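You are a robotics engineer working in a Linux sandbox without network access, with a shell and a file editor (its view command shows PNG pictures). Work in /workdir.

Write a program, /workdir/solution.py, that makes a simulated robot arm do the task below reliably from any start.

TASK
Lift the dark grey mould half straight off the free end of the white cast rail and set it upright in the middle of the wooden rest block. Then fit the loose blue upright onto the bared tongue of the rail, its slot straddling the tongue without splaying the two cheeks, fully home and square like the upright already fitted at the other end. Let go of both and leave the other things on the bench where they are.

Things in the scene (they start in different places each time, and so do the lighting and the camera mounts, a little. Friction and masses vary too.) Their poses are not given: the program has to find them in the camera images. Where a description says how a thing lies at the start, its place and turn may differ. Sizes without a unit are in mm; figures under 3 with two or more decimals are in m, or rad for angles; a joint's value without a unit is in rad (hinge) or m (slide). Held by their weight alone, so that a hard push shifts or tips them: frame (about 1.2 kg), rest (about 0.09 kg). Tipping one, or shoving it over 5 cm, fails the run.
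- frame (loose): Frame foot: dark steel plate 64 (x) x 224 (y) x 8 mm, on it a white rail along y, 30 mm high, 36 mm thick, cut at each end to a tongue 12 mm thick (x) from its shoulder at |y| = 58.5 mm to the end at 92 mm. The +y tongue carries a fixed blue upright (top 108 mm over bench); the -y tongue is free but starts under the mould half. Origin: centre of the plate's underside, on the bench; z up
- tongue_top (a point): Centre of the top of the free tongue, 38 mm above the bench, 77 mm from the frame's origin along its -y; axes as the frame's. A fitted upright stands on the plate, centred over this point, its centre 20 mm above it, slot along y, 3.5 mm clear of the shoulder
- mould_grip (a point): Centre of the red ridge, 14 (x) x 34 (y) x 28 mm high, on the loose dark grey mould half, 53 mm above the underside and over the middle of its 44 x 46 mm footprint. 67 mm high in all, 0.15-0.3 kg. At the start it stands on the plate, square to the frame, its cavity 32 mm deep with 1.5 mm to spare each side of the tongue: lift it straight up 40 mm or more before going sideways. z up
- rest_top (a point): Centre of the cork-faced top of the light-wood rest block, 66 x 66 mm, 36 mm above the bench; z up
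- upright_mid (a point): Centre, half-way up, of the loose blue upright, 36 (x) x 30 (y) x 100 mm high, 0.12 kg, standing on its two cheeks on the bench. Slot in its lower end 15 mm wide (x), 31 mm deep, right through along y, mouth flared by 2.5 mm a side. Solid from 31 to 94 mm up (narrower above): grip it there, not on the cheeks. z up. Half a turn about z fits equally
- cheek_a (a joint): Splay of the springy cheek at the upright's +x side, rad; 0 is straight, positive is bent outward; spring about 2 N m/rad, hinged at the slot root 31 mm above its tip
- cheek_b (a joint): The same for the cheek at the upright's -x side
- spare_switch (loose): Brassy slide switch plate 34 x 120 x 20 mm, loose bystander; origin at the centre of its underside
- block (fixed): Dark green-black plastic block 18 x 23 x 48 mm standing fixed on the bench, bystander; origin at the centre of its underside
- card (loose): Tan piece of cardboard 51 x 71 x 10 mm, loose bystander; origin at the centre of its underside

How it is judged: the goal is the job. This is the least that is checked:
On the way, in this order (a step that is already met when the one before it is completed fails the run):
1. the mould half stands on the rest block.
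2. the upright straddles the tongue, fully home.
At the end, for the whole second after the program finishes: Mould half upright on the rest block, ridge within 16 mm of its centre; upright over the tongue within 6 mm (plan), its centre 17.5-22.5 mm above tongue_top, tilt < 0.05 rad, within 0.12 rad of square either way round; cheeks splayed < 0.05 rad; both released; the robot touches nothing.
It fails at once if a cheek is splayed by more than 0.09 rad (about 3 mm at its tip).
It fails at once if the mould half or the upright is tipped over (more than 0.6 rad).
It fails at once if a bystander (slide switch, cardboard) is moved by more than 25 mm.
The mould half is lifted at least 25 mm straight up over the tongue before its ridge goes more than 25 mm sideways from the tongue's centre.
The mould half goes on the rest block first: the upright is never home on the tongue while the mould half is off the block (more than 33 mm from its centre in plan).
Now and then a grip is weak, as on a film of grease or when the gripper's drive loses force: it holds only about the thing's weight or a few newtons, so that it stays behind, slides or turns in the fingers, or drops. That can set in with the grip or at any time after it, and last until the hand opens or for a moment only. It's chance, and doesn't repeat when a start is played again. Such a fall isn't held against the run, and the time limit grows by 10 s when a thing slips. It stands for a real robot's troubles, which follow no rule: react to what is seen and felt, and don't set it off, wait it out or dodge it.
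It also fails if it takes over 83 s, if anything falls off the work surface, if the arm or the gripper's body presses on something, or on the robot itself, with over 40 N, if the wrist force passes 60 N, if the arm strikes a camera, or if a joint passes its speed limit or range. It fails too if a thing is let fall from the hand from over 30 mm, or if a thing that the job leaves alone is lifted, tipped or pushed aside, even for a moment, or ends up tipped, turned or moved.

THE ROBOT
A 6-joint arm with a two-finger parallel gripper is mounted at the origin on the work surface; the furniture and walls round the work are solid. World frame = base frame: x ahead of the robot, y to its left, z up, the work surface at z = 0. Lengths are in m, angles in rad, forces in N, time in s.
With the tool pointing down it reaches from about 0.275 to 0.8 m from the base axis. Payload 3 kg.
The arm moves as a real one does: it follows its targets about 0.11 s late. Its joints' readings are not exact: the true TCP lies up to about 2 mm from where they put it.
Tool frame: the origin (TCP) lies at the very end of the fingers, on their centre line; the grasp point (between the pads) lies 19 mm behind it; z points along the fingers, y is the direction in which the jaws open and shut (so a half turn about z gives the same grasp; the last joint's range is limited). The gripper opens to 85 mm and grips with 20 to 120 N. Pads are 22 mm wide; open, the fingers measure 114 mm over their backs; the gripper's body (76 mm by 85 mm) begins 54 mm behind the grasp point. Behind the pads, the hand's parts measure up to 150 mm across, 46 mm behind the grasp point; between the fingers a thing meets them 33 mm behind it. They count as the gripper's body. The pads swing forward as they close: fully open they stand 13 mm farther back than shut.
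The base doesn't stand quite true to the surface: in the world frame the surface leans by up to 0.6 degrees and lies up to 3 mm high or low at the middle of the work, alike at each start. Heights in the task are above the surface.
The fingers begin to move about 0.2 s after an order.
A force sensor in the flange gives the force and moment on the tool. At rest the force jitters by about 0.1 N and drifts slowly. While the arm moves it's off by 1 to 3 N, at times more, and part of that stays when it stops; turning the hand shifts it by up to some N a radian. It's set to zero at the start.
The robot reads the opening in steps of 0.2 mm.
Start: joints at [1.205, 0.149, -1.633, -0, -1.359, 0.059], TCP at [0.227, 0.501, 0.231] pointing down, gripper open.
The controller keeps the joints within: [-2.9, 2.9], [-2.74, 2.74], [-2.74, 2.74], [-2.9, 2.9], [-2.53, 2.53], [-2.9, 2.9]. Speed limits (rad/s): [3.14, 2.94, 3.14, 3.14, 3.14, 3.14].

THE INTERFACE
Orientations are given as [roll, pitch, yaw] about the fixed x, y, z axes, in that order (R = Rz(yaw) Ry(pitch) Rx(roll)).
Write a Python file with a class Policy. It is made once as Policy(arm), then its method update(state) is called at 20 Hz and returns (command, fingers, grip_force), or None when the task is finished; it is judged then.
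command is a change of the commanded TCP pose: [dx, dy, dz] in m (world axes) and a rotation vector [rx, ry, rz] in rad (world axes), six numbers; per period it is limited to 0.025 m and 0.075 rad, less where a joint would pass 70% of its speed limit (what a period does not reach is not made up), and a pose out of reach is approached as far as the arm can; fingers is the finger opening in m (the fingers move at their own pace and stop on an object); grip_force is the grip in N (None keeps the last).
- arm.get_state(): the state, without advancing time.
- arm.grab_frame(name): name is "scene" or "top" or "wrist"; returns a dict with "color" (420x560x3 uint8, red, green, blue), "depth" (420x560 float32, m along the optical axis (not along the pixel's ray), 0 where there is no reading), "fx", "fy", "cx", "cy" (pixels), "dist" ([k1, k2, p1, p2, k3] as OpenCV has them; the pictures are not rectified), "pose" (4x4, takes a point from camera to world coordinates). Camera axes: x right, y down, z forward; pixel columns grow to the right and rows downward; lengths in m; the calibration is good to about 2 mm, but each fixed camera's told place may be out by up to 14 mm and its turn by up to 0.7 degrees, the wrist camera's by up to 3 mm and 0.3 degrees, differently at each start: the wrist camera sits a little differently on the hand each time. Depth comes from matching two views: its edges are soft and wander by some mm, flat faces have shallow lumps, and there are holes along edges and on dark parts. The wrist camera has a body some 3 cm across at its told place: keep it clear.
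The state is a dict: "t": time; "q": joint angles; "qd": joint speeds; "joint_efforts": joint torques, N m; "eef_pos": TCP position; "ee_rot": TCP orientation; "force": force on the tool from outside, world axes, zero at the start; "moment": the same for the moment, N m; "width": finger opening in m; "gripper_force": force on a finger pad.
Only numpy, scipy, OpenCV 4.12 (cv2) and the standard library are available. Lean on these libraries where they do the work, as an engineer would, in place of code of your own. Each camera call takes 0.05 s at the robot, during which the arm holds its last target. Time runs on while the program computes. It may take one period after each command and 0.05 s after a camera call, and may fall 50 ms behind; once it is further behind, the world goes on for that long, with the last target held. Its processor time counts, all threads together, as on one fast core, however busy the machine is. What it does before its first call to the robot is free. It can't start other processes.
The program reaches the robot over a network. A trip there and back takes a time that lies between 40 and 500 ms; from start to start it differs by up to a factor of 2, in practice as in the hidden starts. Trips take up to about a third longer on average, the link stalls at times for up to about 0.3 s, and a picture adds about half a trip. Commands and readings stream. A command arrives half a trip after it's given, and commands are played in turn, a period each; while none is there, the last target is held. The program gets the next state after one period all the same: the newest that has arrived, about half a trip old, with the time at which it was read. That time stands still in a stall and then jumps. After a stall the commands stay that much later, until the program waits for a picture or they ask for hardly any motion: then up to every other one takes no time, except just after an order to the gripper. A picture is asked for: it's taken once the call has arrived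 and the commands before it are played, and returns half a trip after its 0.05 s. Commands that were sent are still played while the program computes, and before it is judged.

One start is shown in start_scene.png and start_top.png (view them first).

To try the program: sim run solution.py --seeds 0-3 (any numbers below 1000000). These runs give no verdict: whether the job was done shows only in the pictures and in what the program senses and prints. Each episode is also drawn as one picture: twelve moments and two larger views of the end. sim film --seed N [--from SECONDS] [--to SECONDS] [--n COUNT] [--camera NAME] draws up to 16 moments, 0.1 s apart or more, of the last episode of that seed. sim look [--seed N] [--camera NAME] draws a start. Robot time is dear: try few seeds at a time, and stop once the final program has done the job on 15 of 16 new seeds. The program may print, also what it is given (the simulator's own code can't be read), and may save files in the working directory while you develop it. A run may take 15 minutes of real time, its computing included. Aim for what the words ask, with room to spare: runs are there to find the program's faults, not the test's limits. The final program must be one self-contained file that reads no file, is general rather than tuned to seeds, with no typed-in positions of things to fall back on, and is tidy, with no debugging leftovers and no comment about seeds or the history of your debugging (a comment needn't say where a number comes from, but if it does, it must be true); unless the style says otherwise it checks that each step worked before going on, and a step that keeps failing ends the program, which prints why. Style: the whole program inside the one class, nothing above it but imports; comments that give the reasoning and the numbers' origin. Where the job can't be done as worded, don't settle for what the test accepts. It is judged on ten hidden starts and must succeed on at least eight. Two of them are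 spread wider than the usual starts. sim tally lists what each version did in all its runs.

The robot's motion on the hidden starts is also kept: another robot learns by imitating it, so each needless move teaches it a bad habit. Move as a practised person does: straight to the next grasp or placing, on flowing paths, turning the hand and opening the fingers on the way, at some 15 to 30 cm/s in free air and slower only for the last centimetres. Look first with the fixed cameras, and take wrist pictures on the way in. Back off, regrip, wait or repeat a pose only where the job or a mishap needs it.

View /workdir/start_scene.png

View /workdir/start_top.png

```bash
cd /workdir; ls -la; sim --help; sim run --help; sim look --help; sim film --help; nproc; python3 -c "import matplotlib; print(matplotlib.__version__)"
```

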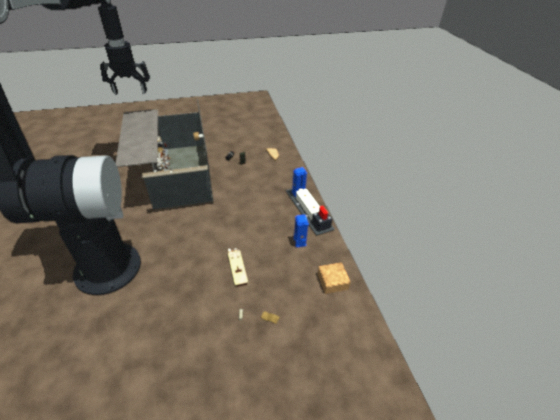

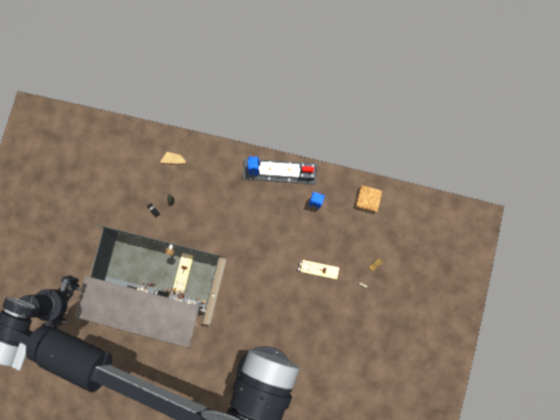

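```text
total 612
drwxr-xr-x  3 agent agent   4096 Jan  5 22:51 .
drwxr-xr-x 23 root  root    4096 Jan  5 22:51 ..
drwxr-xr-x  2 agent agent   4096 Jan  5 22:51 pics
-rw-r--r--  1 agent agent 340871 Jan  1  1970 start_scene.png
-rw-r--r--  1 agent agent 267271 Jan  1  1970 start_top.png
usage: sim [-h] {run,look,film,tally} ...

positional arguments:
  {run,look,film,tally}

options:
  -h, --help            show this help message and exit
usage: sim run [-h] [--seeds SEEDS] [--film] program

positional arguments:
  program

options:
  -h, --help     show this help message and exit
  --seeds SEEDS
  --film
usage: sim look [-h] [--seed SEED] [--camera CAMERA]

options:
  -h, --help       show this help message and exit
  --seed SEED
  --camera CAMERA
usage: sim film [-h] [--seed SEED] [--from START] [--to STOP] [--n N]
                [--camera CAMERA]

options:
  -h, --help       show this help message and exit
  --seed SEED
  --from START
  --to STOP
  --n N
  --camera CAMERA
4
Traceback (most recent call last):
  File "<string>", line 1, in <module>
    import matplotlib; print(matplotlib.__version__)
    ^^^^^^^^^^^^^^^^^
ModuleNotFoundError: No module named 'matplotlib'
```

```bash
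cd /workdir; mkdir -p d; cat > cap.py <<'E'
import numpy as np, pickle, time, os
class Policy:
    def __init__(s, arm):
        s.arm=arm; s.n=0
    def update(s, st):
        print(st)
        out={'st':st}
        for n in ['top','scene','wrist']:
            out[n]=s.arm.grab_frame(n); print(n, s.arm.get_state()['t'], {k:v for k,v in out[n].items() if k not in('color','depth')})
        i=time.time_ns()
        print(i)
        pickle.dump(out,open(f'd/cap_{i}.pkl','wb'))
        return None
E
sim run cap.py --seeds 0-3; ls d pics; for s in 4 5 6 7 8 9 10 11 12; do sim look --seed $s --camera top; done
```

```text
seed 0: ran (1.8 s)
  peaks (forces smoothed over 0.04 s; joint_speed as a share of its limit): {'wrist_N': 0.03, 'joint_speed': 0.0}
  printed:
    {'t': 0.0, 'q': array([ 1.20489549e+00,  1.49607092e-01, -1.63353979e+00,  8.06171216e-05,
           -1.35949914e+00,  5.88948001e-02]), 'qd': array([ 0.00094522, -0.00068898, -0.00189822, -0.00092293, -0.00177192,
           -0.00023287]), 'joint_efforts': array([ 5.63933086e-02, -2.53817488e+01,  2.01381025e+01, -7.00321722e-01,
           -7.15110510e-03,  3.15870343e-03]), 'eef_pos': array([0.22655076, 0.50090362, 0.23075152]), 'ee_rot': array([-3.14157599e+00,  1.05618105e-03,  1.14598375e+00]), 'force': array([0., 0., 0.]), 'moment': array([-5.39419678e-05, -7.58980720e-04,  4.59115331e-04]), 'gripper_force': 0.0, 'width': 0.08537399999999999}
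    top 0.1333 {'fx': 569.2512007009066, 'fy': 569.2512007009066, 'cx': 281.51546652430767, 'cy': 211.9421392361147, 'dist': array([-0.16962007,  0.        ,  0.        ,  0.        ,  0.        ]), 'pose': array([[-3.04071443e-03, -9.92066091e-01,  1.25680650e-01,
             2.86249955e-01],
           [-9.99994744e-01,  3.15797729e-03,  7.33794226e-04,
            -2.61282213e-02],
           [-1.12486901e-03, -1.25677759e-01, -9.92070479e-01,
             1.69383739e+00],
           [ 0.00000000e+00,  0.00000000e+00,  0.00000000e+00,
             1.00000000e+00]])}
    scene 0.2667 {'fx': 350.9736233620521, 'fy': 350.9736233620521, 'cx': 275.0120454149618, 'cy': 203.89028405601204, 'dist': array([0.00770379, 0.        , 0.        , 0.        , 0.        ]), 'pose': array([[ 0.88142938, -0.3431993 ,  0.32449421,  0.12424402],
           [-0.47145368, -0.59781229,  0.64834551, -0.72949353],
           [-0.0285251 , -0.72445476, -0.68873189,  0.78770333],
           [ 0.        ,  0.        ,  0.        ,  1.        ]])}
    wrist 0.4583 {'fx': 294.37425457035215, 'fy': 294.37425457035215, 'cx': 281.2677256940748, 'cy': 208.48854969602513, 'dist': array([0.01235099, 0.        , 0.        , 0.        , 0.        ]), 'pose': array([[ 9.11309684e-01, -3.88987811e-01, -1.34919023e-01,
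             2.72469303e-01],
           [-4.11721136e-01, -8.61471240e-01, -2.97242342e-01,
             5.71608872e-01],
           [-6.05209865e-04,  3.26428838e-01, -9.45221587e-01,
             3.73535217e-01],
           [ 0.00000000e+00,  0.00000000e+00,  0.00000000e+00,
             1.00000000e+00]])}
    1799214665526720396
seed 1: ran (1.74 s)
  peaks (forces smoothed over 0.04 s; joint_speed as a share of its limit): {'wrist_N': 0.03, 'joint_speed': 0.0}
  printed:
    {'t': 0.0, 'q': array([ 1.20489796e+00,  1.49609354e-01, -1.63354324e+00,  7.81603550e-05,
           -1.35949844e+00,  5.89013285e-02]), 'qd': array([-0.00054066,  0.00035846, -0.00158131, -0.00011809,  0.00236281,
            0.00164196]), 'joint_efforts': array([ 5.81269420e-02, -2.53922321e+01,  2.01420593e+01, -6.99134479e-01,
            1.68310481e-03,  7.40563109e-03]), 'eef_pos': array([0.22654977, 0.50090267, 0.23074871]), 'ee_rot': array([-3.14157869e+00,  1.06103782e-03,  1.14598021e+00]), 'force': array([0., 0., 0.]), 'moment': array([0.00879702, 0.00586434, 0.00331481]), 'gripper_force': 0.0, 'width': 0.08537399999999999}
    top 0.1083 {'fx': 569.2512007009066, 'fy': 569.2512007009066, 'cx': 281.51546652430767, 'cy': 211.9421392361147, 'dist': array([-0.16962007,  0.        ,  0.        ,  0.        ,  0.        ]), 'pose': array([[-0.01892446, -0.99410884,  0.10672151,  0.27615869],
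           [-0.99980914,  0.01933415,  0.00280541, -0.0337759 ],
           [-0.00485225, -0.10664805, -0.99428499,  1.68296056],
           [ 0.        ,  0.        ,  0.        ,  1.        ]])}
    scene 0.25 {'fx': 350.9736233620521, 'fy': 350.9736233620521, 'cx': 275.0120454149618, 'cy': 203.89028405601204, 'dist': array([0.00770379, 0.        , 0.        , 0.        , 0.        ]), 'pose': array([[ 0.88328751, -0.32184115,  0.34091268,  0.14388822],
           [-0.46882987, -0.60431068,  0.64421049, -0.70876141],
           [-0.00131627, -0.72885313, -0.68466882,  0.78280311],
           [ 0.        ,  0.        ,  0.        ,  1.        ]])}
    wrist 0.4083 {'fx': 294.37425457035215, 'fy': 294.37425457035215, 'cx': 281.2677256940748, 'cy': 208.48854969602513, 'dist': array([0.01235099, 0.        , 0.        , 0.        , 0.        ]), 'pose': array([[ 9.11309678e-01, -3.88987772e-01, -1.34919176e-01,
             2.72469791e-01],
           [-4.11721149e-01, -8.61471267e-01, -2.97242244e-01,
             5.71608605e-01],
           [-6.05395334e-04,  3.26428812e-01, -9.45221595e-01,
             3.73534818e-01],
           [ 0.00000000e+00,  0.00000000e+00,  0.00000000e+00,
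             1.00000000e+00]])}
    1799214665464816619
seed 2: ran (1.77 s)
  peaks (forces smoothed over 0.04 s; joint_speed as a share of its limit): {'wrist_N': 0.03, 'joint_speed': 0.0}
  printed:
    {'t': 0.0, 'q': array([ 1.20490128e+00,  1.49609439e-01, -1.63354165e+00,  8.03869605e-05,
           -1.35950112e+00,  5.89033086e-02]), 'qd': array([-0.00080861, -0.00098308,  0.00161994,  0.00074659,  0.00132167,
           -0.00181282]), 'joint_efforts': array([ 5.64220280e-02, -2.53992790e+01,  2.01377901e+01, -7.00481094e-01,
           -6.42569795e-03, -5.79779691e-03]), 'eef_pos': array([0.22654738, 0.50090347, 0.23074933]), 'ee_rot': array([-3.14157658e+00,  1.06234631e-03,  1.14598108e+00]), 'force': array([0., 0., 0.]), 'moment': array([-0.00013504,  0.00127801,  0.00096374]), 'gripper_force': 0.0, 'width': 0.08537399999999999}
    top 0.2 {'fx': 569.2512007009066, 'fy': 569.2512007009066, 'cx': 281.51546652430767, 'cy': 211.9421392361147, 'dist': array([-0.16962007,  0.        ,  0.        ,  0.        ,  0.        ]), 'pose': array([[-0.03048061, -0.99139926,  0.12727311,  0.26935075],
           [-0.99947895,  0.0315836 ,  0.00665679, -0.0452065 ],
           [-0.01061928, -0.12700389, -0.99184537,  1.72072671],
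           [ 0.        ,  0.        ,  0.        ,  1.        ]])}
    scene 0.325 {'fx': 350.9736233620521, 'fy': 350.9736233620521, 'cx': 275.0120454149618, 'cy': 203.89028405601204, 'dist': array([0.00770379, 0.        , 0.        , 0.        , 0.        ]), 'pose': array([[ 0.88831276, -0.31611419,  0.33312501,  0.11701387],
           [-0.45923501, -0.61447727,  0.64149893, -0.72334906],
           [ 0.00191083, -0.72283435, -0.6910187 ,  0.788359  ],
           [ 0.        ,  0.        ,  0.        ,  1.        ]])}
    wrist 0.45 {'fx': 294.37425457035215, 'fy': 294.37425457035215, 'cx': 281.2677256940748, 'cy': 208.48854969602513, 'dist': array([0.01235099, 0.        , 0.        , 0.        , 0.        ]), 'pose': array([[ 9.11309684e-01, -3.88987811e-01, -1.34919023e-01,
             2.72473924e-01],
           [-4.11721136e-01, -8.61471240e-01, -2.97242342e-01,
             5.71607316e-01],
           [-6.05209865e-04,  3.26428838e-01, -9.45221587e-01,
             3.73535870e-01],
           [ 0.00000000e+00,  0.00000000e+00,  0.00000000e+00,
             1.00000000e+00]])}
    1799214665342409503
seed 3: ran (1.64 s)
  peaks (forces smoothed over 0.04 s; joint_speed as a share of its limit): {'wrist_N': 0.03, 'joint_speed': 0.0}
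  printed:
    {'t': 0.0, 'q': array([ 1.20489889e+00,  1.49608995e-01, -1.63354411e+00,  8.01064734e-05,
           -1.35949512e+00,  5.89000280e-02]), 'qd': array([-0.00116247,  0.00105326,  0.0004887 ,  0.00117431, -0.00040477,
           -0.00130823]), 'joint_efforts': array([ 4.97309086e-02, -2.54111186e+01,  2.01359890e+01, -6.91512067e-01,
           -2.65318529e-03, -1.18555229e-03]), 'eef_pos': array([0.22654898, 0.50090373, 0.23074838]), 'ee_rot': array([-3.14157662e+00,  1.05835096e-03,  1.14598203e+00]), 'force': array([0., 0., 0.]), 'moment': array([-0.0069254 ,  0.00108471,  0.00527941]), 'gripper_force': 0.0, 'width': 0.08537399999999999}
    top 0.1 {'fx': 569.2512007009066, 'fy': 569.2512007009066, 'cx': 281.51546652430767, 'cy': 211.9421392361147, 'dist': array([-0.16962007,  0.        ,  0.        ,  0.        ,  0.        ]), 'pose': array([[-1.21302206e-02, -9.93592975e-01,  1.12364847e-01,
             2.83686804e-01],
           [-9.99926320e-01,  1.21051356e-02, -9.05524798e-04,
            -4.51202572e-02],
           [-4.60468623e-04, -1.12367552e-01, -9.93666605e-01,
             1.71399138e+00],
           [ 0.00000000e+00,  0.00000000e+00,  0.00000000e+00,
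             1.00000000e+00]])}
    scene 0.2167 {'fx': 350.9736233620521, 'fy': 350.9736233620521, 'cx': 275.0120454149618, 'cy': 203.89028405601204, 'dist': array([0.00770379, 0.        , 0.        , 0.        , 0.        ]), 'pose': array([[ 0.90388659, -0.27859194,  0.32461602,  0.12915793],
           [-0.42711719, -0.62974298,  0.64884103, -0.70987652],
           [ 0.02366278, -0.72512779, -0.68820764,  0.79326064],
           [ 0.        ,  0.        ,  0.        ,  1.        ]])}
    wrist 0.325 {'fx': 294.37425457035215, 'fy': 294.37425457035215, 'cx': 281.2677256940748, 'cy': 208.48854969602513, 'dist': array([0.01235099, 0.        , 0.        , 0.        , 0.        ]), 'pose': array([[ 9.11309633e-01, -3.88987877e-01, -1.34919176e-01,
             2.72470761e-01],
           [-4.11721249e-01, -8.61471101e-01, -2.97242587e-01,
             5.71608115e-01],
           [-6.05208088e-04,  3.26429125e-01, -9.45221487e-01,
             3.73534651e-01],
           [ 0.00000000e+00,  0.00000000e+00,  0.00000000e+00,
             1.00000000e+00]])}
    1799214665281279157
4 run
d:
cap_1799214665281279157.pkl
cap_1799214665342409503.pkl
cap_1799214665464816619.pkl
cap_1799214665526720396.pkl

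pics:
picture: /workdir/pics/look_1.png
picture: /workdir/pics/look_2.png
picture: /workdir/pics/look_3.png
picture: /workdir/pics/look_4.png
picture: /workdir/pics/look_5.png
picture: /workdir/pics/look_6.png
picture: /workdir/pics/look_7.png
picture: /workdir/pics/look_8.png
picture: /workdir/pics/look_9.png
```

```bash
cd /workdir; ls -R . | head -40; python3 -c "
import cv2,numpy as np
I=[cv2.imread(f'pics/look_{i}.png') for i in range(1,10)]
print(I[0].shape)
I=[cv2.resize(i,(560,420)) for i in I]
cv2.imwrite('m.png',np.vstack([np.hstack(I[k*3:k*3+3]) for k in range(3)]))
"
mv d/cap_1799214665526720396.pkl d/s0.pkl; mv d/cap_1799214665464816619.pkl d/s1.pkl; mv d/cap_1799214665342409503.pkl d/s2.pkl; mv d/cap_1799214665281279157.pkl d/s3.pkl
```

View /workdir/m.png

```text
.:
cap.py
d
pics
start_scene.png
start_top.png

./d:
cap_1799214665281279157.pkl
cap_1799214665342409503.pkl
cap_1799214665464816619.pkl
cap_1799214665526720396.pkl

./pics:
look_1.png
look_2.png
look_3.png
look_4.png
look_5.png
look_6.png
look_7.png
look_8.png
look_9.png
(420, 560, 3)
```

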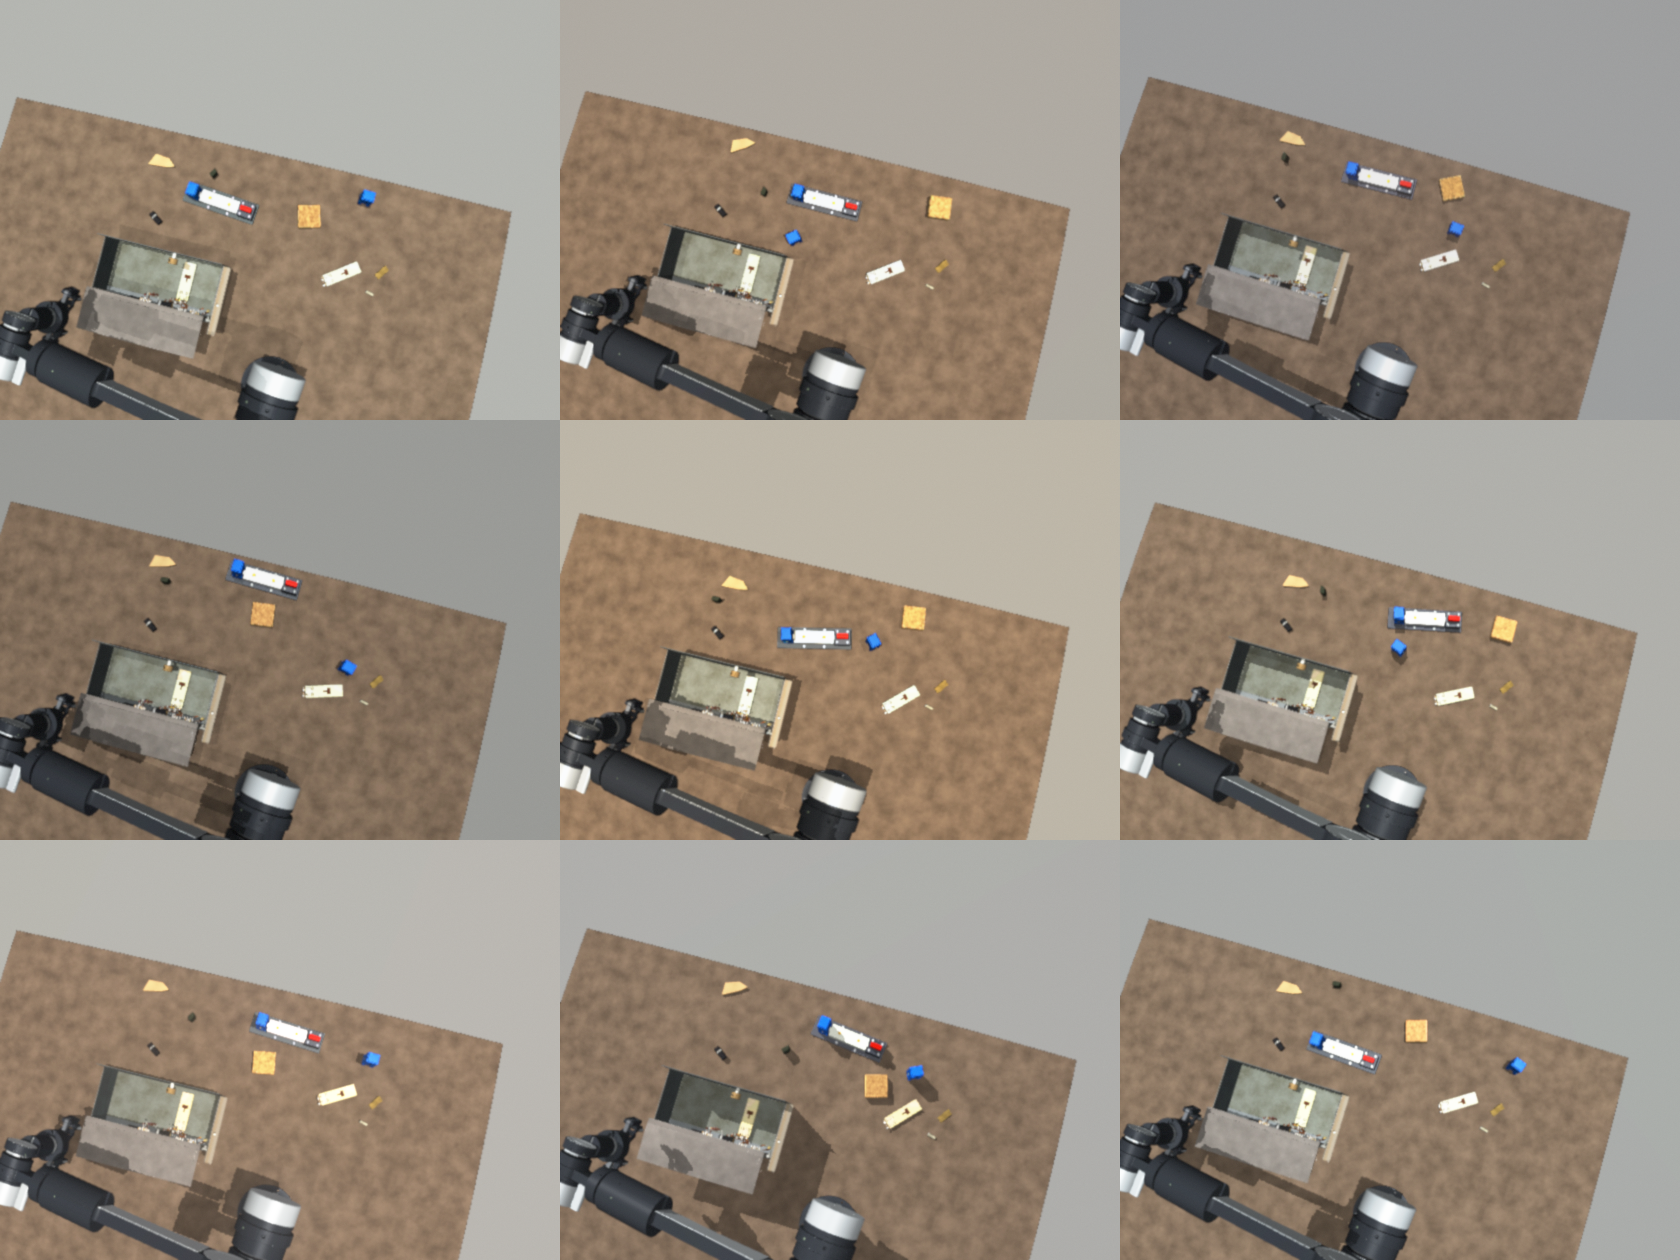

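```bash
cd /workdir; cat > u.py <<'E'
import numpy as np, cv2, pickle
np.set_printoptions(precision=4,suppress=True,linewidth=160)
def cloud(f):
    h,w=f['depth'].shape
    K=np.array([[f['fx'],0,f['cx']],[0,f['fy'],f['cy']],[0,0,1]])
    uv=np.stack(np.meshgrid(np.arange(w),np.arange(h)),-1).reshape(-1,1,2).astype(np.float32)
    r=cv2.undistortPoints(uv,K,f['dist']).reshape(h,w,2)
    r=np.dstack([r,np.ones((h,w))])
    return (r*f['depth'][...,None])@f['pose'][:3,:3].T+f['pose'][:3,3]
def hv(f,lo=-.02,hi=.16):
    P=cloud(f); v=cv2.applyColorMap(np.clip((P[...,2]-lo)/(hi-lo)*255,0,255).astype(np.uint8),cv2.COLORMAP_TURBO); v[f['depth']==0]=0; return v
E
python3 -c "
from u import *
from scipy.spatial.transform import Rotation as R
d=pickle.load(open('d/s0.pkl','rb'))
rows=[]
for n,c in [('top',(slice(130,340),slice(130,410))),('scene',(slice(100,310),slice(110,390))),('wrist',(slice(0,420),slice(0,560)))]:
    f=d[n]; rows.append(np.hstack([cv2.resize(x[c],(840,630),interpolation=cv2.INTER_NEAREST) for x in (f['color'][...,::-1],hv(f))]))
cv2.imwrite('m.png',np.vstack(rows))
st=d['st'];T=np.eye(4);T[:3,:3]=R.from_euler('xyz',st['ee_rot']).as_matrix();T[:3,3]=st['eef_pos']
print(np.linalg.inv(T)@d['wrist']['pose'])
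P=cloud(d['top'])
for p in [(253,163),(280,170),(308,170),(317,199),(369,199),(140,315),(215,290),(160,238),(400,300),(250,220),(100,150),(450,230)]: print(p,P[p[1],p[0]],d['top']['color'][p[1],p[0]])
"
```

View /workdir/m.png

```text
[[ 0.0005 -0.9456 -0.3254  0.0832]
 [ 1.      0.0006 -0.0004  0.0127]
 [ 0.0006 -0.3254  0.9456 -0.1429]
 [ 0.      0.      0.      1.    ]]
(253, 163) [0.6471 0.0604 0.0179] [128 132 141]
(280, 170) [ 0.621  -0.0208  0.0394] [252 253 251]
(308, 170) [ 0.628  -0.1054  0.0037] [138 117  98]
(317, 199) [ 0.537  -0.1306  0.0185] [90 85 80]
(369, 199) [ 0.5385 -0.2882  0.0061] [144 124 102]
(140, 315) [0.203  0.3503 0.1902] [154 147 140]
(215, 290) [0.2684 0.1711 0.0162] [167 171 153]
(160, 238) [ 0.2862 -0.0261  1.6938] [90 91 88]
(400, 300) [ 0.2358 -0.3754  0.0055] [150 128 105]
(250, 220) [0.4762 0.0693 0.0057] [143 120  99]
(100, 150) [0.6941 0.535  0.0099] [146 123 103]
(450, 230) [ 0.4431 -0.533   0.0091] [154 132 109]
```

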